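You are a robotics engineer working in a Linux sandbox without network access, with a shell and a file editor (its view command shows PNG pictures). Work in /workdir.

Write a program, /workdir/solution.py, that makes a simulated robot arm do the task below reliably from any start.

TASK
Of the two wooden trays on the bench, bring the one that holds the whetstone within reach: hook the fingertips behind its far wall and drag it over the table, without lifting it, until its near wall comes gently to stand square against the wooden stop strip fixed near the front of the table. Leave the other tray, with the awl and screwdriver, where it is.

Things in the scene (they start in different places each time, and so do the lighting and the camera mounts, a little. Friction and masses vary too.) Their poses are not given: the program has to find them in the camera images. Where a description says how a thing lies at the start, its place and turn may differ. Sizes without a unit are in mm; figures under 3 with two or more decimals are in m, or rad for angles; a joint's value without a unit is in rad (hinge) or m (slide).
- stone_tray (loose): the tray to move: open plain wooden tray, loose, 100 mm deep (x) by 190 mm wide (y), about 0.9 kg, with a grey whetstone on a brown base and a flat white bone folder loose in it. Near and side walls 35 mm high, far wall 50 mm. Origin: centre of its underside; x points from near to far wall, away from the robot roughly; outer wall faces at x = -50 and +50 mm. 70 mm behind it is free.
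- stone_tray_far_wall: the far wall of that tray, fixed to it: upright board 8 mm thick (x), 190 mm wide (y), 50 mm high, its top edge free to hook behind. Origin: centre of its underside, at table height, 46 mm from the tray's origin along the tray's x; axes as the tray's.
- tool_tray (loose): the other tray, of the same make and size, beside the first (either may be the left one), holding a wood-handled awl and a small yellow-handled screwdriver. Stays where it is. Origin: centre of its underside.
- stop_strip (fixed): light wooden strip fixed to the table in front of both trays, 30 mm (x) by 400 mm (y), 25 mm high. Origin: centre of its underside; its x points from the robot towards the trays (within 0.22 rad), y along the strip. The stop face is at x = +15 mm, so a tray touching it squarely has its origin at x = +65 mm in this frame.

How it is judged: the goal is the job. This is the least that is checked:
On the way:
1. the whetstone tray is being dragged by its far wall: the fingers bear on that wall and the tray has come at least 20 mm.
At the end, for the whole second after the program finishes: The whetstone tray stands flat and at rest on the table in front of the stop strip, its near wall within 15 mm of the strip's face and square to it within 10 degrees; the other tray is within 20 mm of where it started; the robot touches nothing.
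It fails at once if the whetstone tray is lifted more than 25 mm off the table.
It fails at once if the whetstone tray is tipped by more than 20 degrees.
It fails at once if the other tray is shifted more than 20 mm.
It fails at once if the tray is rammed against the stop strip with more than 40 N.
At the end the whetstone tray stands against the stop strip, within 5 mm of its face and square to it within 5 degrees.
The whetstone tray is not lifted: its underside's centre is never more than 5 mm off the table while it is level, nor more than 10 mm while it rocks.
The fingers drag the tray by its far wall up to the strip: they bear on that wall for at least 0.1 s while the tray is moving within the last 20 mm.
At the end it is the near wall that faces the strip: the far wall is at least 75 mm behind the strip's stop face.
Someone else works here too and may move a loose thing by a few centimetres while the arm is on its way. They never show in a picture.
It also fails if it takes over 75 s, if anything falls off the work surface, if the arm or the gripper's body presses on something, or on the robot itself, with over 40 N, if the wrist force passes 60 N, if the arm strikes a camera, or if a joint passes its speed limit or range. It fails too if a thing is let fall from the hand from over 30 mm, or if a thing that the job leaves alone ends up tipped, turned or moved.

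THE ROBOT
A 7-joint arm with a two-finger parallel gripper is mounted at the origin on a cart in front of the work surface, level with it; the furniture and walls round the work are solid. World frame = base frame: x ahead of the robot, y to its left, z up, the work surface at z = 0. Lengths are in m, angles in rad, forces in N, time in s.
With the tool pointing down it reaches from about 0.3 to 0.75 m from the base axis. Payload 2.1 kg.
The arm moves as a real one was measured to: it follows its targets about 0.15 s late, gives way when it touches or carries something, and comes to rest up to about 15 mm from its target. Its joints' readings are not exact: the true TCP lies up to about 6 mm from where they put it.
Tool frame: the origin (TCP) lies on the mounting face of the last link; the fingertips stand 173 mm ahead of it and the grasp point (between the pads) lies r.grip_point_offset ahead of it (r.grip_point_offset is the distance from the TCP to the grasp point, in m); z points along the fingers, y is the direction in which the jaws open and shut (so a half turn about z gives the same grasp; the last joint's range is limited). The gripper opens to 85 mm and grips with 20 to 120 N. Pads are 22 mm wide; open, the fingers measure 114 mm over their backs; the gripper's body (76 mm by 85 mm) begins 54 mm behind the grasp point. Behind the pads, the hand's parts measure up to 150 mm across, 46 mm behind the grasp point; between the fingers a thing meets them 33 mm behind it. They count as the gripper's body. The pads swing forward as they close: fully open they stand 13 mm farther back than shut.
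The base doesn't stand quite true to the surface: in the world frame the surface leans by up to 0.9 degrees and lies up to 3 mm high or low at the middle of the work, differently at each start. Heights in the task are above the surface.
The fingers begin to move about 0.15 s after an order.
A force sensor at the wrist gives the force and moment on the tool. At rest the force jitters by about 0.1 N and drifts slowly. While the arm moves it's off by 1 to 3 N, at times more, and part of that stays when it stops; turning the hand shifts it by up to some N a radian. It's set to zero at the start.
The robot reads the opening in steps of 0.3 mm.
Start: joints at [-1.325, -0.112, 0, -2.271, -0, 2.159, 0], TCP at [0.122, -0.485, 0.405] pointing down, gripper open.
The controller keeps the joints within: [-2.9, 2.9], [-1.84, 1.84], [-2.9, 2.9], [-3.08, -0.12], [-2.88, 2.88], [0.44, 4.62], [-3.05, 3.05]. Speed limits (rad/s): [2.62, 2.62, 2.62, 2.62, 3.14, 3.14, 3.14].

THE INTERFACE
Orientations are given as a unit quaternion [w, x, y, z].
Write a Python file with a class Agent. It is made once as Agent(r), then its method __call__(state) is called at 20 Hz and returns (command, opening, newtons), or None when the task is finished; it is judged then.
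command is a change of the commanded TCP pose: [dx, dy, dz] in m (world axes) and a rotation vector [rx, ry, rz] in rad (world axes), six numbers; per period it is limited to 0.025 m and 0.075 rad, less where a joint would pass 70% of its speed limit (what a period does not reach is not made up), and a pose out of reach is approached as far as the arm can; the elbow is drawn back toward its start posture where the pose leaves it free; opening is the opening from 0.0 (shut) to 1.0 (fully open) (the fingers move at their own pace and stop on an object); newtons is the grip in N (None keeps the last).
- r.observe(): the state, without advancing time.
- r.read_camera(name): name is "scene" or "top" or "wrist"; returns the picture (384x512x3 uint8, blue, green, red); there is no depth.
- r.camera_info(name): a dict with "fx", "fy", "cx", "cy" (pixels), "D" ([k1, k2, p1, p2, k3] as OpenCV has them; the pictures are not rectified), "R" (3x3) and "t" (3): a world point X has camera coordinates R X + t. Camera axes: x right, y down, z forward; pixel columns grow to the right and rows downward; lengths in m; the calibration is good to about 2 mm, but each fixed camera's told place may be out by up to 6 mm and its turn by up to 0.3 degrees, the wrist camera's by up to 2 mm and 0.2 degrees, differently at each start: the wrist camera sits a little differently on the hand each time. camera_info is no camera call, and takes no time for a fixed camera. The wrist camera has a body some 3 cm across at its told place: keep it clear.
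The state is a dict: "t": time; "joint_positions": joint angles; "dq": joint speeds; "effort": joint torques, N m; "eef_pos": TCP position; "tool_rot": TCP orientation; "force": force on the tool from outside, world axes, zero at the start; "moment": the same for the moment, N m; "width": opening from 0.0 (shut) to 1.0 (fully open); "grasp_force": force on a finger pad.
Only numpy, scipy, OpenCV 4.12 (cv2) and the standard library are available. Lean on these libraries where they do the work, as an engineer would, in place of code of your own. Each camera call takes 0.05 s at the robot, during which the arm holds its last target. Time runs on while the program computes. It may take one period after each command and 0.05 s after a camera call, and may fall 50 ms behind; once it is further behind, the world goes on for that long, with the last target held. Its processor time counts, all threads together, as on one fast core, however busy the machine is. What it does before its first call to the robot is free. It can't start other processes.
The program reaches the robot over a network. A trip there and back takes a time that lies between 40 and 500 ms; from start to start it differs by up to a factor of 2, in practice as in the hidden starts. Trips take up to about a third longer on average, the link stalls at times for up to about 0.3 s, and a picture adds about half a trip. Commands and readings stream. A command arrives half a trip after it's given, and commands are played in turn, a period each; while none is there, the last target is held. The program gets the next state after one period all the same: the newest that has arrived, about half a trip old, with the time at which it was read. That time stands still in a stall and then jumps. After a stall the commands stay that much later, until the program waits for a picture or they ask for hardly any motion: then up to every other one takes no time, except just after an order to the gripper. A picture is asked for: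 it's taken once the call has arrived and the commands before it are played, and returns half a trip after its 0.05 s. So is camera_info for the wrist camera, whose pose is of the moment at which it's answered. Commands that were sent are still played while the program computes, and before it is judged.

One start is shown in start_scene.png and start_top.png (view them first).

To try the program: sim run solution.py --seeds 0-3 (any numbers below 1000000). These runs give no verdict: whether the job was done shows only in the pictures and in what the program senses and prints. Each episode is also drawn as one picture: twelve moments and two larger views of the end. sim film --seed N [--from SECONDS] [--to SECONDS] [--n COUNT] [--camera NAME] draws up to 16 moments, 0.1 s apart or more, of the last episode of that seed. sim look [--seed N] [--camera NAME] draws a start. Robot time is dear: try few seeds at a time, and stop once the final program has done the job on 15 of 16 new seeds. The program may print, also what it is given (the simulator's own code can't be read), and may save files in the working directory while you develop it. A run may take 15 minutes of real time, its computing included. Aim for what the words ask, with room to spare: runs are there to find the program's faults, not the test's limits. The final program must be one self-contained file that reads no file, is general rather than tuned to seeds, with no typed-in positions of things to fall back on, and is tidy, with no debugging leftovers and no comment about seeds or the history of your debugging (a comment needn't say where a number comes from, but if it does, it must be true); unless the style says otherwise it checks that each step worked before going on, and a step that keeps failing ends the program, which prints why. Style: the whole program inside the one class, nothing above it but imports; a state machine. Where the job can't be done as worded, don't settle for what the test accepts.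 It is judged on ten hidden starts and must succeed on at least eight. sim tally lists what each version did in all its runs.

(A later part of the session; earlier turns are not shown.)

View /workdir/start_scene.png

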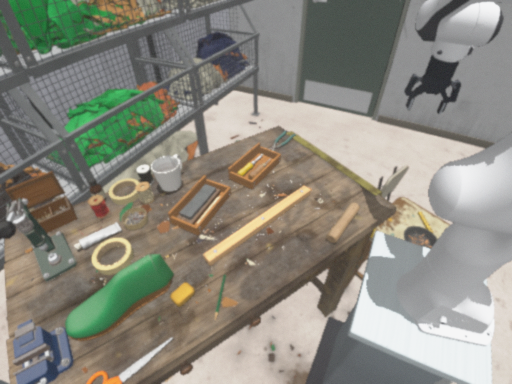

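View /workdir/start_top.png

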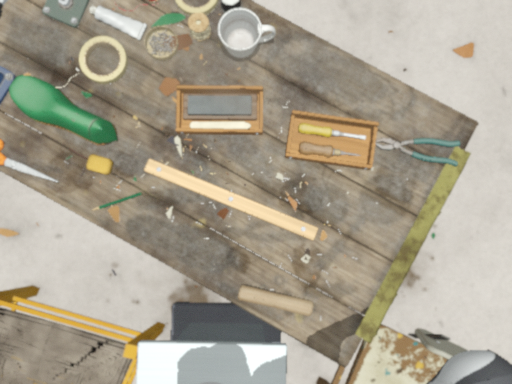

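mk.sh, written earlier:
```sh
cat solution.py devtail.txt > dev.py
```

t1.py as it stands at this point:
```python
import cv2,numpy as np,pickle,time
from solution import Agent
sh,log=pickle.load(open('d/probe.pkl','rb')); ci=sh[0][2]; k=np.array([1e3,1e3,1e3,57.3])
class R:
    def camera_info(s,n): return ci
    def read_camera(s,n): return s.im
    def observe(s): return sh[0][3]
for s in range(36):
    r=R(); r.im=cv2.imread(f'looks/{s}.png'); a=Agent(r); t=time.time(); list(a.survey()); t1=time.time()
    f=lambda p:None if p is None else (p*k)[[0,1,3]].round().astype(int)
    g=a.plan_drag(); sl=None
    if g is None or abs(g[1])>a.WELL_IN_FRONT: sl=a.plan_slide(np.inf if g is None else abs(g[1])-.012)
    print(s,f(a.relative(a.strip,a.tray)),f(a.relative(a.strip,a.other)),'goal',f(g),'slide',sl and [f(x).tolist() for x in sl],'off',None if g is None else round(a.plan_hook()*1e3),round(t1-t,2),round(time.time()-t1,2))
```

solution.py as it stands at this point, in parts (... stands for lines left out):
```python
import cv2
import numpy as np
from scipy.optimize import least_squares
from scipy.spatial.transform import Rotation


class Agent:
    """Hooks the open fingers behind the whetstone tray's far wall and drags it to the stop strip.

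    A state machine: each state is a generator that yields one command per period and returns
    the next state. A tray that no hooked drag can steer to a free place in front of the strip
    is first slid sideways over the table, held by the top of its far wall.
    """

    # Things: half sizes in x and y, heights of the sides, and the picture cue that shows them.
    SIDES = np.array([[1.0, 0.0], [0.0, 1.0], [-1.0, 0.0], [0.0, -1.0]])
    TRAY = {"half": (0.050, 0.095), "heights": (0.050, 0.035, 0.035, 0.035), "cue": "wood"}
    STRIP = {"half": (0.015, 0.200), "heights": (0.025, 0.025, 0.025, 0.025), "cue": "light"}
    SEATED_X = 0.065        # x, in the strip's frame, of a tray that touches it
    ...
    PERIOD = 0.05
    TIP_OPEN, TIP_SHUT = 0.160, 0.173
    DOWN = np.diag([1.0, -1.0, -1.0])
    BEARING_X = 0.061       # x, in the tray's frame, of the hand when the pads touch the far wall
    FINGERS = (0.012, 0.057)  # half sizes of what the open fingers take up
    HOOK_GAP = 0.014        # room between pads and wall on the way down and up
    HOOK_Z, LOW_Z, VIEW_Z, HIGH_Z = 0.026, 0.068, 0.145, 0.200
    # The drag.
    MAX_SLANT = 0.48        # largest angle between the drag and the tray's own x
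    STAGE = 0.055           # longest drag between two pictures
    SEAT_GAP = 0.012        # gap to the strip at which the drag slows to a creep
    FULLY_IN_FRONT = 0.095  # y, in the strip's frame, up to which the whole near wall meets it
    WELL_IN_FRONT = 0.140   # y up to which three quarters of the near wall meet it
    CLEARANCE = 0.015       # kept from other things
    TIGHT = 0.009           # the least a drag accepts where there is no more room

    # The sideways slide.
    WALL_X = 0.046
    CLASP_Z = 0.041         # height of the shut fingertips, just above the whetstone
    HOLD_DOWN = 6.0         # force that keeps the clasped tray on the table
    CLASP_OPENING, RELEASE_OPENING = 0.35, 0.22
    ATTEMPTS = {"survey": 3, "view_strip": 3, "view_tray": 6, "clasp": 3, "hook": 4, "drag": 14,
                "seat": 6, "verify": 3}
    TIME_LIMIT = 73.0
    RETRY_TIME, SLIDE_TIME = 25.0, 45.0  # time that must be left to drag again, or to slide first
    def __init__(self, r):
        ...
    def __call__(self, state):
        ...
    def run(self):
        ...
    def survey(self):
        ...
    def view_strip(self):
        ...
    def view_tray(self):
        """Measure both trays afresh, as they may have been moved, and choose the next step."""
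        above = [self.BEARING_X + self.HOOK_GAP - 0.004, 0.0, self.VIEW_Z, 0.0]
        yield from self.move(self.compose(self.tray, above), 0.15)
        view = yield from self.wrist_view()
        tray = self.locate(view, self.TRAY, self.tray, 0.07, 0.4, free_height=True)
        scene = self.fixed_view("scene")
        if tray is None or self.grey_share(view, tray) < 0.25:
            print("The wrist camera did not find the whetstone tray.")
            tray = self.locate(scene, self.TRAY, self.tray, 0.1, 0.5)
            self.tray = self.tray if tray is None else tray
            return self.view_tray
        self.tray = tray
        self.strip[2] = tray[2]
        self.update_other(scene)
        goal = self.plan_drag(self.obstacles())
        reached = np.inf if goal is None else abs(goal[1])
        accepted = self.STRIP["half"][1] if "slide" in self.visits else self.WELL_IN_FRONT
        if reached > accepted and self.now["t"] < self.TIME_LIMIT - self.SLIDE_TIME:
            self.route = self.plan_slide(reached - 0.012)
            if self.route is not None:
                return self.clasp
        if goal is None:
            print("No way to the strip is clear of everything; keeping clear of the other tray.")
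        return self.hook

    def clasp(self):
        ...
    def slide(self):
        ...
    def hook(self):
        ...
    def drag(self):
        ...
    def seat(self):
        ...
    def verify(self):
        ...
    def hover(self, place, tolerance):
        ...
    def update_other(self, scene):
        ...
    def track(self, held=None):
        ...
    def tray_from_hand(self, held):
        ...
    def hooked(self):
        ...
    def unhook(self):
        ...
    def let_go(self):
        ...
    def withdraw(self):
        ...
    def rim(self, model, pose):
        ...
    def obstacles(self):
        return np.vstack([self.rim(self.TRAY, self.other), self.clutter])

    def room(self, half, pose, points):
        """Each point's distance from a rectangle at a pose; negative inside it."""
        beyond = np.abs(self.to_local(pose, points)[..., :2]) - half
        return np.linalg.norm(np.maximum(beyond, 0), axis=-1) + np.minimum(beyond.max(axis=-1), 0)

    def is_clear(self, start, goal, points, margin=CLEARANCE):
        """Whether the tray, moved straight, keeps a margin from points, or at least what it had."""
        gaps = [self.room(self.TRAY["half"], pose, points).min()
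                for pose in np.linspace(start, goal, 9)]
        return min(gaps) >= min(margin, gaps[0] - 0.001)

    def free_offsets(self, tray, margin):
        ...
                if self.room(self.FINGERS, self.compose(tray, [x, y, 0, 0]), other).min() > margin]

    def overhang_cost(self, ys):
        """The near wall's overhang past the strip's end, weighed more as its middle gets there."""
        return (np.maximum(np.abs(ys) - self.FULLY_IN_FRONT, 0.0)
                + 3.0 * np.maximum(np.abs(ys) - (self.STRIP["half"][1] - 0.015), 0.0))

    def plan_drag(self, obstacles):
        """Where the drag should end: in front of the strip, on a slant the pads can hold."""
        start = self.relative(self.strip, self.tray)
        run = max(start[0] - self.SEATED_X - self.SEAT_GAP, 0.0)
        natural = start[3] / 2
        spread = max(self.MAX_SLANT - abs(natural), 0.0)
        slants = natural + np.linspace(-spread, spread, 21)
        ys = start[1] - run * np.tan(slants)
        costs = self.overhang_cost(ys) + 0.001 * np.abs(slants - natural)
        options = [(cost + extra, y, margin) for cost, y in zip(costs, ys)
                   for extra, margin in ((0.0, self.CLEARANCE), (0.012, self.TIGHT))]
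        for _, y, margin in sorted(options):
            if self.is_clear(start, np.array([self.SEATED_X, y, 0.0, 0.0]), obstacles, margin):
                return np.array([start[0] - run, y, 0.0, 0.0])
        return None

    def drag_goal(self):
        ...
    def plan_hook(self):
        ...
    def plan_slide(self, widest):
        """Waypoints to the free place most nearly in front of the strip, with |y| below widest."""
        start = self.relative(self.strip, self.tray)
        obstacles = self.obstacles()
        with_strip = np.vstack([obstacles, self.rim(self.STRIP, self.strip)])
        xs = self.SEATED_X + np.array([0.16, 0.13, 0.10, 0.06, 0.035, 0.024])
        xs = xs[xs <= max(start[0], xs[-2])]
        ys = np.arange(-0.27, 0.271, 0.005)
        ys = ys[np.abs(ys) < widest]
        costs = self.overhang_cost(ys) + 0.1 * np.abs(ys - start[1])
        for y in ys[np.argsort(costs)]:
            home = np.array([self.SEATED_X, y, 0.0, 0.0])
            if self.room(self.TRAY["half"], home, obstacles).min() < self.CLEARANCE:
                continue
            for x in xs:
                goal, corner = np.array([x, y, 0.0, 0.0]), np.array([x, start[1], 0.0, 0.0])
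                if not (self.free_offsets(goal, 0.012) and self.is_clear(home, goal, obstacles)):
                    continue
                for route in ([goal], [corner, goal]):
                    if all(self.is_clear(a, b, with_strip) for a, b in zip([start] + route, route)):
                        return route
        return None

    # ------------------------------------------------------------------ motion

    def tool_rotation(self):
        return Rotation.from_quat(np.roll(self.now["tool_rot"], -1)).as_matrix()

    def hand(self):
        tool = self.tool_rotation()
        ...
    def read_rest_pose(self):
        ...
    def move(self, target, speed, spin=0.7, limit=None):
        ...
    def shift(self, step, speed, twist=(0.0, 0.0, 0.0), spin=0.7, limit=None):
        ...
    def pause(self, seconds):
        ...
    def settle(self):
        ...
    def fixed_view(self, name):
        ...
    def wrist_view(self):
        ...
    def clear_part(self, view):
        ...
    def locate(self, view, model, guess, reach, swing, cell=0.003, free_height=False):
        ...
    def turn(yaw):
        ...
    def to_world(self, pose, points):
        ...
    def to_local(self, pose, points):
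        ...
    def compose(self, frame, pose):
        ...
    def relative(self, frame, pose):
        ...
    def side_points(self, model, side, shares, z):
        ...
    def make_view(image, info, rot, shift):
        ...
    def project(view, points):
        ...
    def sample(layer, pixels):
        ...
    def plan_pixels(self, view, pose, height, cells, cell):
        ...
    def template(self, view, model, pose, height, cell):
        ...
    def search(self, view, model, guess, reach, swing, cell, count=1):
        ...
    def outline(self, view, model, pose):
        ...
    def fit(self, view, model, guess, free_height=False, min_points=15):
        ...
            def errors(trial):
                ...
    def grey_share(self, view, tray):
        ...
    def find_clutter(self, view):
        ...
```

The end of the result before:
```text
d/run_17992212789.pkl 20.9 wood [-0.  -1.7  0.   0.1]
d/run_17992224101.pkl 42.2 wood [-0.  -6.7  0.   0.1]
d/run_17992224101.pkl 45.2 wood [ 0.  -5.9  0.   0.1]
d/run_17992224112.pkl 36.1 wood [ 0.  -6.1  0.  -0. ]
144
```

```bash
cd /workdir; md5sum solution.py; sim run solution.py --seeds 300-307 | grep -v drawn
```

```text
db3778c73a1bb0ed60c6599ae3965c7f  solution.py
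seed 300: ran (54.28 s, 0.54 s of it while the program computed)
  peaks (forces smoothed over 0.04 s; joint_speed as a share of its limit): {'wrist_N': 7.51, 'joint_speed': 0.3}
  printed:
    The other tray is 1 mm from where it started.
    Gap -0.7 mm, -0.1 degrees off square, 125 mm from the strip's middle.
    Done: the whetstone tray stands against the strip.
seed 301: ran (31.8 s, 0.3 s of it while the program computed)
  peaks (forces smoothed over 0.04 s; joint_speed as a share of its limit): {'wrist_N': 6.71, 'joint_speed': 0.2}
  printed:
    The other tray is 0 mm from where it started.
    Gap 0.4 mm, 0.2 degrees off square, 4 mm from the strip's middle.
    Done: the whetstone tray stands against the strip.
seed 302: ran (10.99 s, 0.28 s of it while the program computed)
  peaks (forces smoothed over 0.04 s; joint_speed as a share of its limit): {'wrist_N': 1.28, 'joint_speed': 0.2}
  printed:
    Stopped: the other tray leaves no room to hook and drag.
seed 303: ran (32.45 s, 0.33 s of it while the program computed)
  peaks (forces smoothed over 0.04 s; joint_speed as a share of its limit): {'wrist_N': 7.45, 'joint_speed': 0.21}
  printed:
    The other tray is 0 mm from where it started.
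    Gap 0.9 mm, -0.2 degrees off square, -31 mm from the strip's middle.
    Done: the whetstone tray stands against the strip.
seed 304: ran (50.54 s, 0.32 s of it while the program computed)
  peaks (forces smoothed over 0.04 s; joint_speed as a share of its limit): {'wrist_N': 6.88, 'joint_speed': 0.31}
  printed:
    The other tray is 0 mm from where it started.
    Gap -0.5 mm, 0.1 degrees off square, 147 mm from the strip's middle.
    Done: the whetstone tray stands against the strip.
seed 305: ran (33.33 s, 0.46 s of it while the program computed)
  peaks (forces smoothed over 0.04 s; joint_speed as a share of its limit): {'wrist_N': 7.18, 'joint_speed': 0.2}
  printed:
    The other tray is 0 mm from where it started.
    Gap 0.1 mm, -0.5 degrees off square, -99 mm from the strip's middle.
    Done: the whetstone tray stands against the strip.
seed 306: ran (33.23 s, 0.3 s of it while the program computed)
  peaks (forces smoothed over 0.04 s; joint_speed as a share of its limit): {'wrist_N': 5.89, 'joint_speed': 0.22}
  printed:
    Gap 0.7 mm, -0.5 degrees off square, -18 mm from the strip's middle.
    Done: the whetstone tray stands against the strip.
seed 307: ran (35.34 s, 0.33 s of it while the program computed)
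  peaks (forces smoothed over 0.04 s; joint_speed as a share of its limit): {'wrist_N': 7.55, 'joint_speed': 0.23}
  printed:
    The other tray is 0 mm from where it started.
    Gap 0.1 mm, 0.1 degrees off square, -99 mm from the strip's middle.
    Done: the whetstone tray stands against the strip.
8 run
```

```bash
cd /workdir; f=$(sim look --seed 302 --camera top | awk '{print $2}'); cp $f looks/302.png; python3 - <<'E'
import cv2,numpy as np,pickle
from solution import Agent
sh,log=pickle.load(open('d/probe.pkl','rb')); ci=sh[0][2]; k=np.array([1e3,1e3,1e3,57.3])
class R:
    def camera_info(s,n): return ci
    def read_camera(s,n): return s.im
    def observe(s): return sh[0][3]
r=R(); r.im=cv2.imread('looks/302.png'); a=Agent(r); list(a.survey())
print(a.relative(a.strip,a.tray)*k,a.relative(a.strip,a.other)*k,a.plan_drag(a.obstacles()),a.drag_goal(),a.plan_slide(np.inf),a.plan_hook())
cv2.imwrite('z.png',cv2.resize(r.im,None,fx=2,fy=2))
E
```

View /workdir/z.png

View /workdir/pics/film_41_302.png

```text
[ 1.03532666e+02 -2.83594926e+01 -7.31322680e-05  2.92782655e+00] [ 2.44631184e+02 -1.13443632e+02 -9.31439327e-05  9.05202036e+00] [ 0.077     -0.0290375  0.         0.       ] [ 0.077     -0.0290375  0.         0.       ] [array([0.1 , 0.02, 0.  , 0.  ])] None
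```

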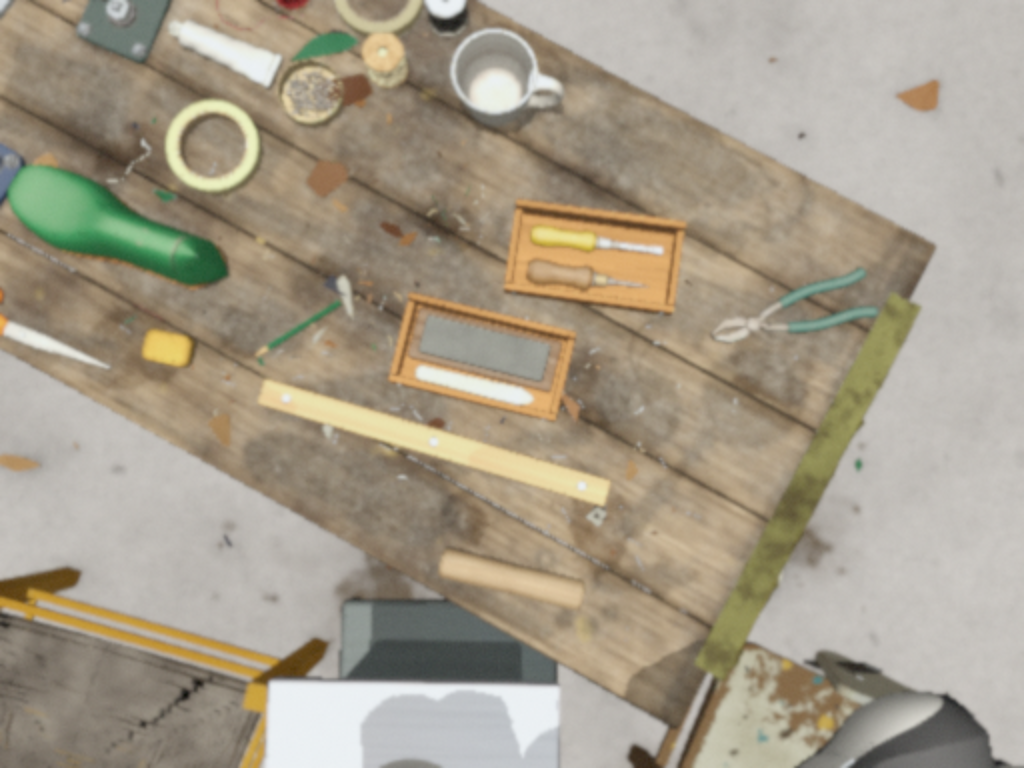

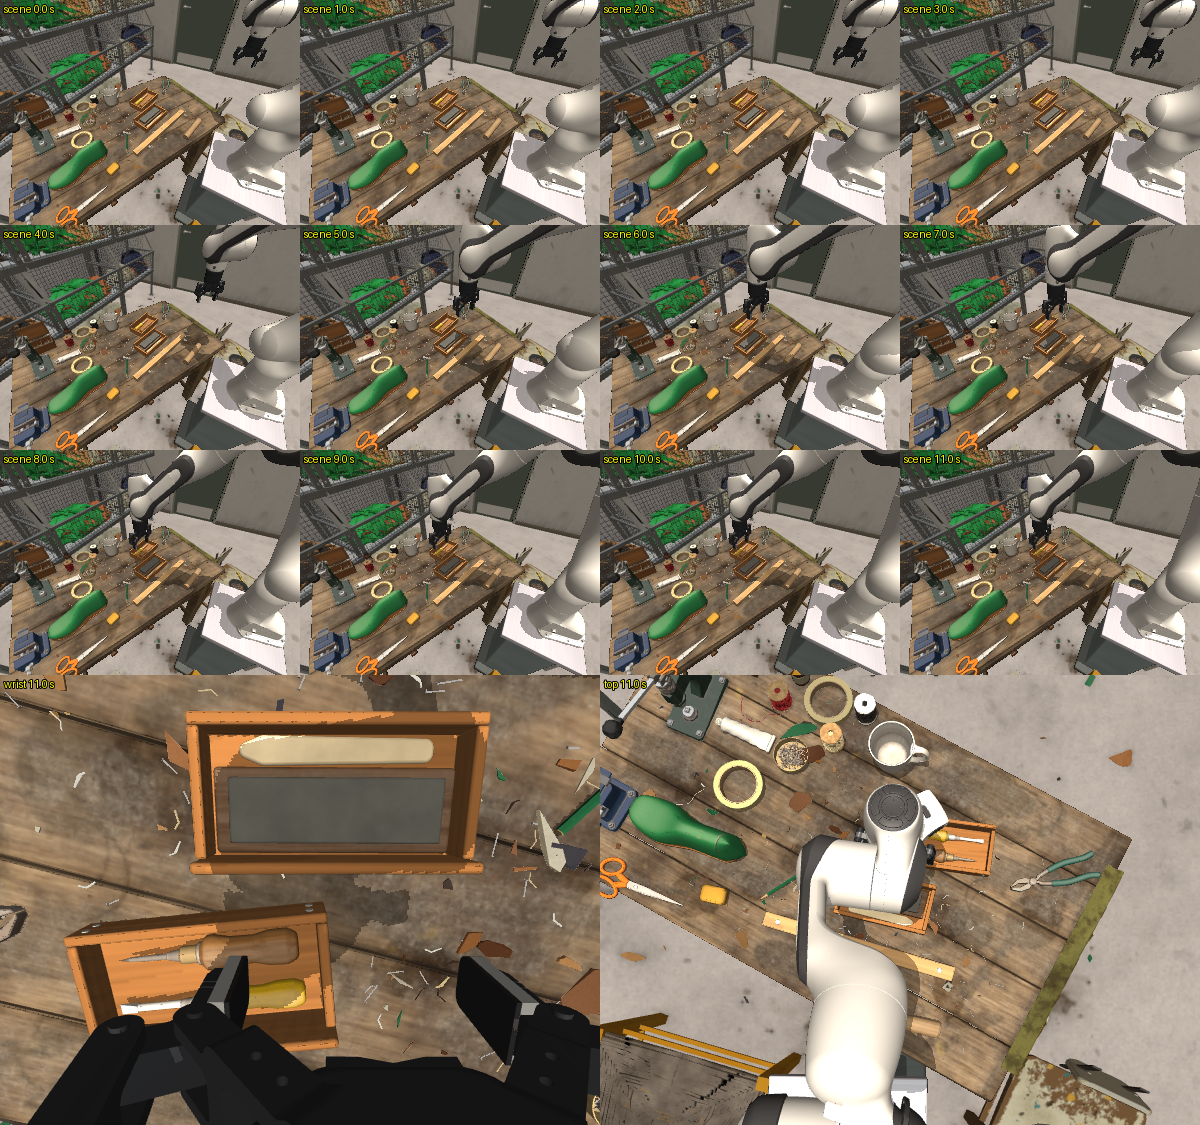

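```bash
cd /workdir; python3 - <<'E'
s=open('solution.py').read()
def rep(a,b):
    global s
    assert s.count(a)==1,(a,s.count(a)); s=s.replace(a,b)
rep("""        reached = np.inf if goal is None else abs(goal[1])
""","""        hookable = self.free_offsets(self.relative(self.strip, tray), self.TIGHT)
        reached = abs(goal[1]) if goal is not None and hookable else np.inf
""")
rep("""A tray that no hooked drag can steer to a free place in front of the strip
    is first slid sideways over the table, held by the top of its far wall.""","""A tray that can't be hooked where it stands, or that no drag can steer to a
    free place in front of the strip, is first slid over the table, held by the top of its far wall.""")
rep("self.free_offsets(goal, 0.012)","self.free_offsets(goal, self.CLEARANCE)")
open('solution.py','w').write(s)
E
for s in $(seq 1000 1139); do f=$(sim look --seed $s --camera top | awk '{print $2}'); mv $f looks/$s.png; done
cat > sweep.py <<'E'
import cv2,numpy as np,pickle,glob,time
from solution import Agent
sh,log=pickle.load(open('d/probe.pkl','rb')); ci=sh[0][2]; k=np.array([1e3,1e3,1e3,57.3])
class R:
    def camera_info(s,n): return ci
    def read_camera(s,n): return s.im
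    def observe(s): return sh[0][3]
f=lambda p:None if p is None else (p*k)[[0,1,3]].round().astype(int).tolist()
ims=[];ys=[];ns=0;rad=[]
for s in sorted(int(x[6:-4]) for x in glob.glob('looks/*.png')):
    r=R(); r.im=cv2.imread(f'looks/{s}.png'); a=Agent(r); list(a.survey())
    if a.tray is None: print(s,'SURVEY'); im=r.im[50:270,70:440].copy(); cv2.putText(im,str(s),(5,20),0,.7,(0,0,255),2); ims.append(im); continue
    st=a.relative(a.strip,a.tray); g=a.plan_drag(a.obstacles()); h=a.free_offsets(st,a.TIGHT); rad.append(np.hypot(*a.to_world(a.tray,[.075,0,0])[:2]))
    re=abs(g[1]) if g is not None and h else np.inf; sl=a.plan_slide(re-.012) if re>a.WELL_IN_FRONT else None
    if sl: a.tray=a.compose(a.strip,sl[-1]); ns+=1
    g2=a.plan_drag(a.obstacles()); off=a.plan_hook()
    if g2 is not None: ys.append(abs(g2[1]))
    if g2 is None or off is None or abs(g2[1])>.17 or (sl and len(sl)>1):
        print(s,f(st),f(a.relative(a.strip,a.other)),'slide',sl and [f(x) for x in sl],'goal',f(g2),'off',off)
    if g2 is None or off is None or abs(g2[1])>.19:
        im=r.im.copy(); v=a.fixed_view('top')
        for u in a.project(v,a.to_world(a.strip,a.clutter)): cv2.circle(im,np.int32(u.round()),0,(0,0,255))
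        im=im[50:270,70:440]; cv2.putText(im,str(s),(5,20),0,.7,(255,255,0),2); ims.append(im)
print(len(rad),'slides',ns,np.histogram(ys,[0,.105,.14,.17,.2,1])[0],max(rad))
while len(ims)%4: ims.append(ims[0]*0)
cv2.imwrite('m.png',np.vstack([np.hstack(ims[i:i+4]) for i in range(0,len(ims),4)]))
E
python3 sweep.py
```

View /workdir/m.png

```text
19 [118, 262, 10] [231, 44, 14] slide [[89, 262, 0], [89, -40, 0]] goal [77, -40, 0] off -0.024
31 [198, 64, 23] [260, -239, 9] slide None goal None off -0.018000000000000002
200 [148, 310, 6] [197, 0, 3] slide [[125, 205, 0]] goal [77, 191, 0] off 0.012000000000000004
1003 [110, 311, 13] [161, -9, 31] slide [[89, 205, 0]] goal [77, 199, 0] off 0.024
1008 [205, 206, 9] [204, -28, -1] slide [[89, 206, 0], [89, 120, 0]] goal [77, 114, 0] off 0.024
1011 [178, 231, 11] [231, 0, 11] slide [[89, 231, 0], [89, -90, 0]] goal [77, -90, 0] off -0.024
1018 [153, -321, 7] [217, -59, -8] slide [[89, -245, 0]] goal [77, -239, 0] off -0.024
1021 [124, 234, 23] [198, -58, -10] slide [[89, 234, 0], [89, 95, 0]] goal [77, 95, 0] off 0.024
1024 [176, 272, 8] [191, 3, 13] slide [[89, 200, 0]] goal [77, 194, 0] off 0.024
1038 [188, 231, 12] [265, -5, 11] slide [[89, 231, 0], [89, 95, 0]] goal [77, 95, 0] off 0.0
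1058 [220, 307, 14] [212, 17, 11] slide [[89, 210, 0]] goal [77, 204, 0] off 0.024
1074 [57, 294, 28] [243, 35, 0] slide [[89, 294, 0], [89, 95, 0]] goal [77, 95, 0] off 0.0
1084 [226, -265, 12] [207, 58, 3] slide [[89, -265, 0], [89, -95, 0]] goal [77, -95, 0] off -0.018000000000000002
1089 [122, 217, 13] [195, -47, -6] slide [[89, 217, 0], [89, 145, 0]] goal [77, 139, 0] off 0.024
1095 [175, 202, 12] [249, -38, 20] slide [[100, 202, 0], [100, 95, 0]] goal [77, 95, 0] off 0.024
1112 [228, -217, 15] [158, 40, 34] slide [[89, -217, 0], [89, -145, 0]] goal [77, -139, 0] off -0.024
1115 [238, 52, 4] [257, -179, 15] slide None goal None off 0.0
1139 [139, 236, 22] [240, 21, 9] slide [[89, 236, 0], [89, -25, 0]] goal [77, -25, 0] off -0.024
178 slides 57 [122  39  10   3   2] 0.7694258800793518
```

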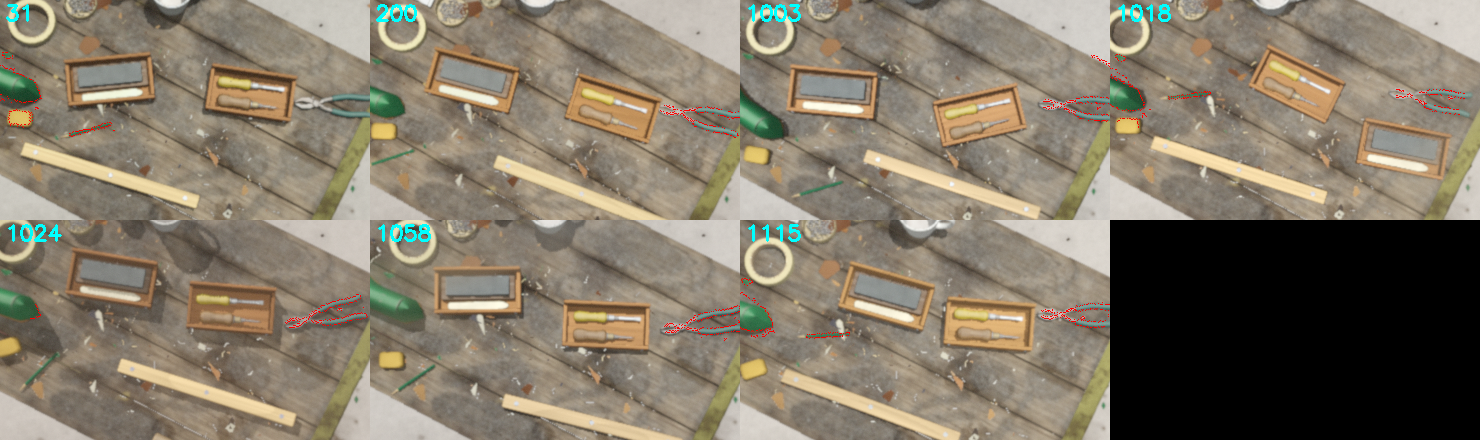

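```bash
cd /workdir; python3 - <<'E'
s=open('solution.py').read()
def rep(a,b):
    global s
    assert s.count(a)==1,(a,s.count(a)); s=s.replace(a,b)
def between(a,b,new):
    global s
    i=s.index(a); j=s.index(b,i); s=s[:i]+new+s[j:]
between("        for y in ys[np.argsort(costs)]:\n            home","    # ------------------------------------------------------------------ motion",'''        for y, margin in self.ranked(ys, costs, tight_cost=0.1):
            home = np.array([self.SEATED_X, y, 0.0, 0.0])
            if self.room(self.TRAY["half"], home, obstacles).min() < margin:
                continue
            for x in xs:
                goal, corner = np.array([x, y, 0.0, 0.0]), np.array([x, start[1], 0.0, 0.0])
                if not (self.is_clear(home, goal, obstacles, margin)
                        and self.free_offsets(goal, self.CLEARANCE)):
                    continue
                for route in ([goal], [corner, goal]):
                    legs = zip([start] + route, route)
                    if all(self.is_clear(a, b, with_strip, margin) for a, b in legs):
                        return route
        return None

''')
between("        options = [(cost + extra","            if self.is_clear(start, np.array([self.SEATED_X","        for y, margin in self.ranked(ys, costs, tight_cost=0.012):\n")
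rep("    def plan_drag(self",'''    def ranked(self, ys, costs, tight_cost):
        """Pairs of y and margin, cheapest first; the tight margin costs extra."""
        options = sorted((cost + extra, y, margin) for cost, y in zip(costs, ys)
                         for extra, margin in ((0.0, self.CLEARANCE), (tight_cost, self.TIGHT)))
        return [option[1:] for option in options]

    def plan_drag(self''')
rep("points, margin=CLEARANCE):","points, margin):")
rep("# the least a drag accepts where there is no more room","# the least accepted where there is no more room")
rep("""        gaps = [self.room(self.TRAY["half"], pose, points).min()
                for pose in np.linspace(start, goal, 9)]
        return min(gaps) >= min(margin, gaps[0] - 0.001)
""","""        least = min(margin, self.room(self.TRAY["half"], start, points).min() - 0.001)
        return all(self.room(self.TRAY["half"], pose, points).min() >= least
                   for pose in np.linspace(goal, start, 12, endpoint=False))
""")
rep("""    A state machine: each state is a generator that yields one command per period and returns
    the next state. A tray that can't be hooked where it stands, or that no drag can steer to a
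    free place in front of the strip, is first slid over the table, held by the top of its far wall.""","""    A state machine: each state is a generator that yields one command per period and returns
    the next state. A tray that can't be hooked where it stands, or that no drag can steer to a
    free place in front of the strip, is first slid over the table, held by its far wall's top.""")
open('solution.py','w').write(s)
E
awk 'length>100{print FILENAME": "FNR": "$0}' solution.py; python3 sweep.py; sh mk.sh; sim run dev.py --seeds 302,1074,1018
```

```text
19 [118, 262, 10] [231, 44, 14] slide [[89, 262, 0], [89, -40, 0]] goal [77, -40, 0] off -0.024
31 [198, 64, 23] [260, -239, 9] slide None goal None off -0.018000000000000002
200 [148, 310, 6] [197, 0, 3] slide [[125, 205, 0]] goal [77, 191, 0] off 0.012000000000000004
1003 [110, 311, 13] [161, -9, 31] slide [[89, 205, 0]] goal [77, 199, 0] off 0.024
1008 [205, 206, 9] [204, -28, -1] slide [[89, 206, 0], [89, 120, 0]] goal [77, 114, 0] off 0.024
1011 [178, 231, 11] [231, 0, 11] slide [[89, 231, 0], [89, -90, 0]] goal [77, -90, 0] off -0.024
1018 [153, -321, 7] [217, -59, -8] slide [[89, -321, 0], [89, -200, 0]] goal [77, -194, 0] off -0.024
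1021 [124, 234, 23] [198, -58, -10] slide [[89, 234, 0], [89, 95, 0]] goal [77, 95, 0] off 0.024
1024 [176, 272, 8] [191, 3, 13] slide [[89, 200, 0]] goal [77, 194, 0] off 0.024
1038 [188, 231, 12] [265, -5, 11] slide [[89, 231, 0], [89, 95, 0]] goal [77, 95, 0] off 0.0
1058 [220, 307, 14] [212, 17, 11] slide [[89, 210, 0]] goal [77, 204, 0] off 0.024
1074 [57, 294, 28] [243, 35, 0] slide [[89, 294, 0], [89, 95, 0]] goal [77, 95, 0] off 0.0
1084 [226, -265, 12] [207, 58, 3] slide [[89, -265, 0], [89, -95, 0]] goal [77, -95, 0] off -0.018000000000000002
1089 [122, 217, 13] [195, -47, -6] slide [[89, 217, 0], [89, 145, 0]] goal [77, 139, 0] off 0.024
1095 [175, 202, 12] [249, -38, 20] slide [[100, 202, 0], [100, 95, 0]] goal [77, 95, 0] off 0.024
1112 [228, -217, 15] [158, 40, 34] slide [[89, -217, 0], [89, -145, 0]] goal [77, -139, 0] off -0.024
1115 [238, 52, 4] [257, -179, 15] slide None goal None off 0.0
1139 [139, 236, 22] [240, 21, 9] slide [[89, 236, 0], [89, -25, 0]] goal [77, -25, 0] off -0.024
178 slides 57 [122  39  10   4   1] 0.7694258800793518
seed 302: ran (51.72 s, 0.51 s of it while the program computed)
  peaks (forces smoothed over 0.04 s; joint_speed as a share of its limit): {'wrist_N': 8.47, 'joint_speed': 0.32}
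  printed:
    1.8 view_strip tray [104.9, -24.5, 0.0, 2.9] hand [-293.1, -488.6, 244.3, -63.4] oth [248.4, -110.9, -0.0, 8.6] z -0.0 F [0.1 0.  0. ]
    6.1 view_tray tray [104.9, -24.5, 0.0, 2.9] hand [-38.0, 6.0, 230.9, -2.3] oth [248.4, -110.9, -0.0, 8.6] z -0.0 F [-0.2  0.5  0.1]
    8.6 clasp tray [104.5, -24.4, 0.0, 2.9] hand [72.1, -0.0, 144.9, 0.0] oth [249.3, -110.1, 1.7, 7.7] z -1.7 F [-0.2  0.9 -0. ]
    18.2 slide tray [101.4, -24.7, -0.0, 3.0] hand [45.5, 0.3, 54.8, -90.6] oth [249.3, -110.1, 1.7, 7.7] z -1.7 F [-2.3 -0.1  2. ]
    23.9 view_tray tray [92.9, 27.0, -0.0, -0.1] hand [47.4, 4.2, 85.2, -90.8] oth [249.3, -110.1, 1.7, 7.7] z -1.7 F [-0.2 -0.2 -0. ]
    27.7 hook tray [96.1, 28.9, 0.0, -0.6] hand [69.1, 1.8, 142.8, -1.1] oth [249.2, -109.6, 1.2, 7.3] z -1.2 F [-0.2  0.8 -0.3]
    35.6 drag tray [95.3, 30.6, 0.0, -0.4] hand [75.5, 22.2, 26.6, 0.3] oth [249.2, -109.6, 1.2, 7.3] z -1.2 F [-0.5  0.7 -0.1]
    39.2 drag tray [89.8, 32.2, 0.0, 0.2] hand [58.0, 22.1, 18.5, -0.0] oth [249.2, -109.6, 1.2, 7.3] z -1.2 F [ 1.2  0.3 -1. ]
    41.1 seat tray [79.9, 32.1, 0.0, -0.0] hand [58.1, 22.0, 26.0, -0.0] oth [249.2, -109.6, 1.2, 7.3] z -1.2 F [ 1.2  0.3 -1.2]
    47.1 verify tray [79.9, 32.1, 0.0, -0.0] hand [64.8, 22.0, 90.4, -0.4] oth [249.2, -109.6, 1.2, 7.3] z -1.2 F [-0.6  0.8 -0.1]
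    The other tray is 2 mm from where it started.
    Gap -0.3 mm, -0.0 degrees off square, 27 mm from the strip's middle.
    Done: the whetstone tray stands against the strip.
    49.3 end tray [64.7, 27.0, -0.0, -0.0] hand [43.9, 4.8, 165.1, -1.0] oth [249.6, -111.5, 1.7, 8.3] z -1.7 F [-0.4  0.6 -0.1]
    /workdir/d/run_17992237189.pkl
seed 1074: ran (55.01 s, 0.39 s of it while the program computed)
  peaks (forces smoothed over 0.04 s; joint_speed as a share of its limit): {'wrist_N': 9.55, 'joint_speed': 0.32}
  printed:
    1.4 view_strip tray [58.0, 300.7, 0.0, 28.2] hand [-493.2, -506.7, 244.3, -85.1] oth [248.1, 37.9, -0.0, -0.3] z 0.0 F [ 0.  -0.1 -0.1]
    5.5 view_tray tray [58.0, 300.7, 0.0, 28.2] hand [-72.3, -159.4, 231.0, -27.6] oth [248.1, 37.9, -0.0, -0.3] z 0.0 F [-0.4 -0.8 -0. ]
    8.4 clasp tray [58.6, 301.2, 0.0, 28.2] hand [70.6, -2.8, 141.4, -1.2] oth [248.1, 38.1, -2.2, -0.4] z 2.2 F [ 0.1 -1.  -0.2]
    17.3 slide tray [56.9, 303.3, 0.0, 27.9] hand [46.4, 0.0, 54.1, 89.9] oth [248.1, 38.1, -2.2, -0.4] z 2.2 F [-1.6 -1.5  3.7]
    29.9 view_tray tray [87.9, 94.3, 0.0, -0.1] hand [47.2, -1.3, 84.2, 89.9] oth [248.1, 38.1, -2.2, -0.4] z 2.2 F [ 0.7 -1.1 -0.1]
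    33.6 hook tray [88.6, 93.6, 0.0, -0.5] hand [70.8, -1.2, 144.7, 2.5] oth [248.3, 38.1, -1.0, 0.1] z 1.0 F [-0.4 -0.4 -0.4]
    40.5 drag tray [87.8, 95.3, 0.0, -0.3] hand [75.1, 6.9, 26.6, -0.4] oth [248.4, 38.1, -1.0, 0.1] z 1.0 F [-0.4 -0.6 -0.1]
    43.4 drag tray [85.8, 95.5, 0.0, -0.5] hand [61.4, 8.4, 18.3, 0.0] oth [248.4, 38.1, -1.0, 0.1] z 1.0 F [ 1.1 -1.2 -1.1]
    45.2 seat tray [76.6, 95.4, 0.0, 0.0] hand [61.5, 7.6, 26.6, 0.0] oth [248.4, 38.1, -1.0, 0.1] z 1.0 F [ 1.5 -1.1 -0.9]
    50.7 verify tray [76.6, 95.4, 0.0, 0.0] hand [68.0, 10.4, 87.7, 0.1] oth [248.4, 38.1, -1.0, 0.1] z 1.0 F [-0.3 -0.5 -0.3]
    The other tray is 1 mm from where it started.
    Gap -0.2 mm, -0.0 degrees off square, 92 mm from the strip's middle.
    Done: the whetstone tray stands against the strip.
    52.8 end tray [64.8, 92.4, -0.0, -0.0] hand [41.2, 3.5, 164.8, -0.1] oth [248.9, 38.5, -1.1, 0.5] z 1.1 F [-0.2 -0.7  0.1]
    /workdir/d/run_17992237158.pkl
seed 1018: ran (57.83 s, 0.53 s of it while the program computed)
  peaks (forces smoothed over 0.04 s; joint_speed as a share of its limit): {'wrist_N': 8.18, 'joint_speed': 0.3}
  printed:
    1.7 view_strip tray [155.0, -328.1, -0.0, 6.7] hand [-326.0, -211.7, 244.3, -64.7] oth [219.4, -62.1, 0.0, -8.3] z -0.0 F [ 0.2 -0.1  0.1]
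    5.7 view_tray tray [155.0, -328.1, -0.0, 6.7] hand [-63.6, 219.6, 231.0, -6.6] oth [219.4, -62.1, 0.0, -8.3] z -0.0 F [ 0.2 -0.9  0.3]
    9.1 clasp tray [152.8, -329.1, 0.0, 6.6] hand [78.8, 1.3, 144.3, -1.2] oth [219.8, -61.9, 0.7, -8.4] z -0.7 F [ 0.  -1.1  0.1]
    19.9 slide tray [152.8, -330.3, -0.0, 6.5] hand [46.3, -0.3, 54.0, -90.0] oth [219.8, -61.9, 0.7, -8.4] z -0.7 F [-1.3  1.5  3.2]
    31.0 view_tray tray [88.1, -200.0, -0.0, 0.0] hand [47.9, 1.9, 87.7, -90.0] oth [219.8, -61.9, 0.7, -8.4] z -0.7 F [ 0.4  0.2 -0. ]
    34.8 hook tray [89.4, -199.2, 0.0, 0.2] hand [71.6, 2.2, 144.6, -1.7] oth [219.4, -62.1, 1.3, -8.7] z -1.3 F [-0.1 -0.9 -0. ]
    42.3 drag tray [89.0, -197.2, 0.0, 0.7] hand [74.9, -25.2, 26.6, 0.2] oth [219.5, -62.0, 1.3, -8.5] z -1.3 F [ 0.2 -0.9  0.2]
    45.5 drag tray [86.4, -196.2, 0.0, 1.7] hand [59.7, -24.4, 18.4, -0.6] oth [219.5, -62.0, 1.3, -8.5] z -1.3 F [ 1.4 -1.3 -0.9]
    47.4 seat tray [77.4, -195.4, 0.0, 1.4] hand [59.9, -23.2, 26.5, -0.6] oth [219.5, -62.0, 1.3, -8.5] z -1.3 F [ 1.3 -1.7 -0.9]
    53.3 verify tray [77.4, -195.4, 0.0, 1.4] hand [67.1, -24.6, 90.1, -1.4] oth [219.5, -62.0, 1.3, -8.5] z -1.3 F [-0.1 -1.2 -0.5]
    The other tray is 0 mm from where it started.
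    Gap -0.3 mm, -0.0 degrees off square, -197 mm from the strip's middle.
    Done: the whetstone tray stands against the strip.
    55.5 end tray [64.7, -197.3, 0.0, -0.0] hand [42.0, 1.2, 165.4, 1.4] oth [219.6, -61.9, 1.7, -8.4] z -1.7 F [ 0.2 -0.8 -0.1]
    /workdir/d/run_17992237317.pkl
seed 302 drawn, picture: /workdir/pics/film_44_302.png
seed 1018 drawn, picture: /workdir/pics/film_44_1018.png
seed 1074 drawn, picture: /workdir/pics/film_44_1074.png
3 run
```

```bash
cd /workdir; python3 - <<'E'
import pickle,numpy as np
for fn in ('17992237189','17992237158','17992237317','17992224112','17992224101'):
    log,v=pickle.load(open(f'd/run_{fn}.pkl','rb'))
    f0=[st['force'][2] for n,st,o,s in log if n=='clasp' and st['width']>.3][-25]
    S=[st for n,st,o,s in log if n=='slide' and st['width']<.09]; z=np.array([s['eef_pos'][2] for s in S])*1e3; f=np.array([s['force'][2] for s in S])-f0
    D=np.array([st['force'][2] for n,st,o,s in log if n in('drag','seat')])
    print(fn,'slide Fz %.1f..%.1f'%(f.min(),f.max()),'dz %.1f..%.1f'%((z-z[0]).min(),(z-z[0]).max()),'| drag Fz min %.1f'%(D-D[0]).min())
E
md5sum solution.py; sim run solution.py --seeds 400-407 | grep -v drawn
```

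```text
17992237189 slide Fz 0.2..7.9 dz -0.1..0.0 | drag Fz min -2.5
17992237158 slide Fz -1.0..8.5 dz -2.0..0.1 | drag Fz min -2.6
17992237317 slide Fz 1.1..6.9 dz -1.2..0.0 | drag Fz min -1.9
17992224112 slide Fz 2.5..6.6 dz -1.1..0.0 | drag Fz min -2.4
17992224101 slide Fz -1.3..2.7 dz -0.0..0.1 | drag Fz min -1.2
abec1233f6f007b225ace12778094b18  solution.py
seed 400: ran (29.07 s, 0.29 s of it while the program computed)
  peaks (forces smoothed over 0.04 s; joint_speed as a share of its limit): {'wrist_N': 6.78, 'joint_speed': 0.22}
  printed:
    The other tray is 1 mm from where it started.
    Gap 0.5 mm, -0.6 degrees off square, 67 mm from the strip's middle.
    Done: the whetstone tray stands against the strip.
seed 401: ran (28.8 s, 0.37 s of it while the program computed)
  peaks (forces smoothed over 0.04 s; joint_speed as a share of its limit): {'wrist_N': 6.57, 'joint_speed': 0.19}
  printed:
    The other tray is 1 mm from where it started.
    Gap 0.3 mm, -0.0 degrees off square, 17 mm from the strip's middle.
    Done: the whetstone tray stands against the strip.
seed 402: ran (56.1 s, 0.38 s of it while the program computed)
  peaks (forces smoothed over 0.04 s; joint_speed as a share of its limit): {'wrist_N': 8.49, 'joint_speed': 0.31}
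  printed:
    The other tray is 1 mm from where it started.
    Gap -0.4 mm, 0.3 degrees off square, 91 mm from the strip's middle.
    Done: the whetstone tray stands against the strip.
seed 403: ran (49.19 s, 0.47 s of it while the program computed)
  peaks (forces smoothed over 0.04 s; joint_speed as a share of its limit): {'wrist_N': 8.29, 'joint_speed': 0.32}
  printed:
    The other tray is 1 mm from where it started.
    Gap 0.2 mm, 0.3 degrees off square, 91 mm from the strip's middle.
    Done: the whetstone tray stands against the strip.
seed 404: ran (31.5 s, 0.34 s of it while the program computed)
  peaks (forces smoothed over 0.04 s; joint_speed as a share of its limit): {'wrist_N': 7.62, 'joint_speed': 0.2}
  printed:
    The other tray is 0 mm from where it started.
    Gap 0.3 mm, -0.4 degrees off square, -17 mm from the strip's middle.
    Done: the whetstone tray stands against the strip.
seed 405: ran (37.9 s, 0.33 s of it while the program computed)
  peaks (forces smoothed over 0.04 s; joint_speed as a share of its limit): {'wrist_N': 5.96, 'joint_speed': 0.27}
  printed:
    The other tray is 0 mm from where it started.
    Gap -0.4 mm, -0.0 degrees off square, -28 mm from the strip's middle.
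    Done: the whetstone tray stands against the strip.
seed 406: ran (55.03 s, 0.38 s of it while the program computed)
  peaks (forces smoothed over 0.04 s; joint_speed as a share of its limit): {'wrist_N': 8.07, 'joint_speed': 0.31}
  printed:
    The other tray is 1 mm from where it started.
    Gap -0.2 mm, 0.2 degrees off square, 25 mm from the strip's middle.
    Done: the whetstone tray stands against the strip.
seed 407: ran (34.9 s, 0.35 s of it while the program computed)
  peaks (forces smoothed over 0.04 s; joint_speed as a share of its limit): {'wrist_N': 6.53, 'joint_speed': 0.2}
  printed:
    The other tray is 1 mm from where it started.
    Gap -0.4 mm, 0.3 degrees off square, 90 mm from the strip's middle.
    Done: the whetstone tray stands against the strip.
8 run
```

```bash
cd /workdir; sim run solution.py --seeds 408-415 | grep -v drawn; python3 - <<'E'
import cv2,glob,numpy as np
ims=[]
for s in range(400,416):
    im=cv2.imread(sorted(glob.glob(f'pics/film_*_{s}.png'))[-1])[675:,:600]; im=cv2.resize(im,(480,360)); im=(255*(im/255.)**.7).astype(np.uint8); cv2.putText(im,str(s),(5,350),0,.8,(255,255,0),2); ims.append(im)
cv2.imwrite('m.png',np.vstack([np.hstack(ims[i:i+4]) for i in range(0,16,4)]))
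E
sim tally; md5sum solution.py; python3 -m pyflakes solution.py 2>&1 | head -3; grep -n "^[a-zA-Z]" solution.py
```

View /workdir/m.png

```text
seed 408: ran (30.08 s, 0.31 s of it while the program computed)
  peaks (forces smoothed over 0.04 s; joint_speed as a share of its limit): {'wrist_N': 6.7, 'joint_speed': 0.21}
  printed:
    The other tray is 0 mm from where it started.
    Gap 0.4 mm, -0.1 degrees off square, -135 mm from the strip's middle.
    Done: the whetstone tray stands against the strip.
seed 409: ran (33.46 s, 0.34 s of it while the program computed)
  peaks (forces smoothed over 0.04 s; joint_speed as a share of its limit): {'wrist_N': 5.75, 'joint_speed': 0.23}
  printed:
    The other tray is 0 mm from where it started.
    Gap 0.3 mm, -0.1 degrees off square, -97 mm from the strip's middle.
    Done: the whetstone tray stands against the strip.
seed 410: ran (54.36 s, 0.43 s of it while the program computed)
  peaks (forces smoothed over 0.04 s; joint_speed as a share of its limit): {'wrist_N': 9.03, 'joint_speed': 0.3}
  printed:
    The other tray is 0 mm from where it started.
    Gap -0.0 mm, -0.1 degrees off square, -93 mm from the strip's middle.
    Done: the whetstone tray stands against the strip.
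seed 411: ran (51.81 s, 0.38 s of it while the program computed)
  peaks (forces smoothed over 0.04 s; joint_speed as a share of its limit): {'wrist_N': 7.87, 'joint_speed': 0.3}
  printed:
    The other tray is 0 mm from where it started.
    Gap -0.4 mm, 0.1 degrees off square, -97 mm from the strip's middle.
    Done: the whetstone tray stands against the strip.
seed 412: ran (49.21 s, 0.44 s of it while the program computed)
  peaks (forces smoothed over 0.04 s; joint_speed as a share of its limit): {'wrist_N': 8.6, 'joint_speed': 0.3}
  printed:
    The other tray is 0 mm from where it started.
    Gap -0.4 mm, -0.1 degrees off square, -96 mm from the strip's middle.
    Done: the whetstone tray stands against the strip.
seed 413: ran (34.79 s, 0.35 s of it while the program computed)
  peaks (forces smoothed over 0.04 s; joint_speed as a share of its limit): {'wrist_N': 7.51, 'joint_speed': 0.23}
  printed:
    The other tray is 0 mm from where it started.
    Gap 0.6 mm, -0.4 degrees off square, -71 mm from the strip's middle.
    Done: the whetstone tray stands against the strip.
seed 414: ran (32.22 s, 0.35 s of it while the program computed)
  peaks (forces smoothed over 0.04 s; joint_speed as a share of its limit): {'wrist_N': 5.76, 'joint_speed': 0.21}
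  printed:
    The other tray is 2 mm from where it started.
    Gap -0.4 mm, 0.2 degrees off square, 87 mm from the strip's middle.
    Done: the whetstone tray stands against the strip.
seed 415: ran (34.06 s, 0.33 s of it while the program computed)
  peaks (forces smoothed over 0.04 s; joint_speed as a share of its limit): {'wrist_N': 7.62, 'joint_speed': 0.21}
  printed:
    The other tray is 0 mm from where it started.
    Gap 0.3 mm, -0.2 degrees off square, -99 mm from the strip's middle.
    Done: the whetstone tray stands against the strip.
8 run
versions 1-2: 2 runs
version 3, dev.py: 1 runs, on seeds 7; peak wrist force 9 N, highest fall 0 mm, largest shift of a thing to be left alone 126 mm
version 4, dev.py: 3 runs, on seeds 19,26,31; peak wrist force 10 N, highest fall 0 mm, largest shift of a thing to be left alone 163 mm
version 5, dev.py: 5 runs, on seeds 2,8,17,19-20; peak wrist force 11 N, highest fall 0 mm, largest shift of a thing to be left alone 309 mm
version 6, fault.py: 1 runs, on seeds 5; peak wrist force 21 N, highest fall 0 mm, largest shift of a thing to be left alone 70 mm
version 7, dev.py: 1 runs, on seeds 18; peak wrist force 7 N, highest fall 0 mm, largest shift of a thing to be left alone 164 mm
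version 8, solution.py: 8 runs, on seeds 100-107; peak wrist force 9 N, highest fall 0 mm, largest shift of a thing to be left alone 229 mm
version 9, dev.py: 1 runs, on seeds 104; peak wrist force 7 N, highest fall 0 mm, largest shift of a thing to be left alone 184 mm
version 10, solution.py: 9 runs, on seeds 104,200-207; peak wrist force 9 N, highest fall 0 mm, largest shift of a thing to be left alone 194 mm
version 11, dev.py: 2 runs, on seeds 104,200; peak wrist force 8 N, highest fall 0 mm, largest shift of a thing to be left alone 183 mm
version 12, solution.py: 8 runs, on seeds 300-307; peak wrist force 8 N, highest fall 0 mm, largest shift of a thing to be left alone 196 mm
version 13, dev.py: 3 runs, on seeds 302,1018,1074; peak wrist force 10 N, highest fall 0 mm, largest shift of a thing to be left alone 226 mm
version 14, solution.py as it stands: 16 runs, on seeds 400-415; peak wrist force 9 N, highest fall 0 mm, largest shift of a thing to be left alone 239 mm
abec1233f6f007b225ace12778094b18  solution.py
1:import cv2
2:import numpy as np
3:from scipy.optimize import least_squares
4:from scipy.spatial.transform import Rotation
7:class Agent:
```

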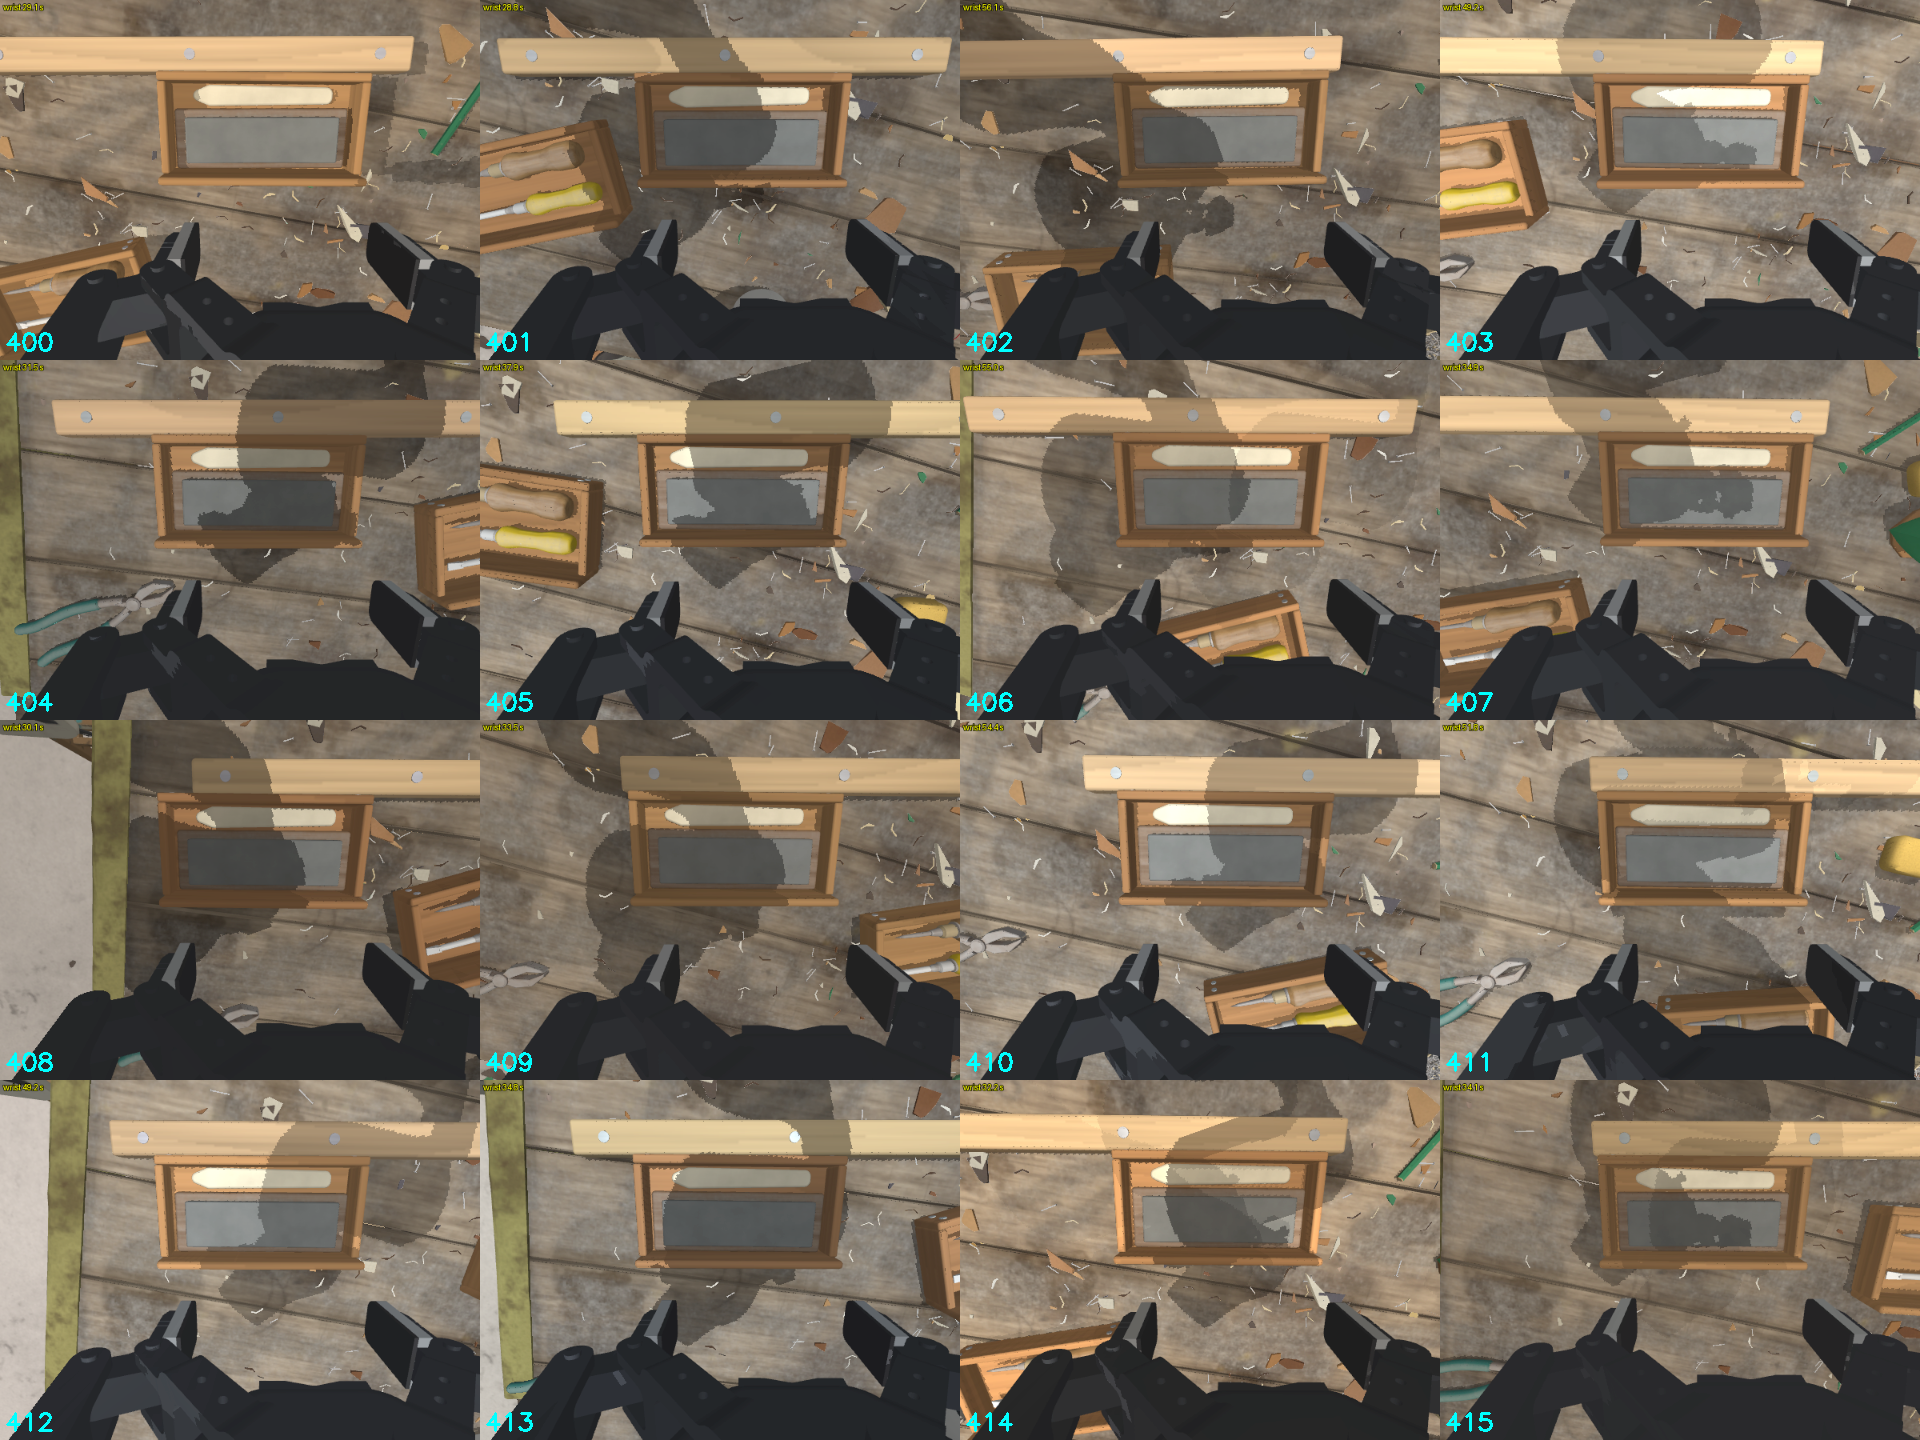

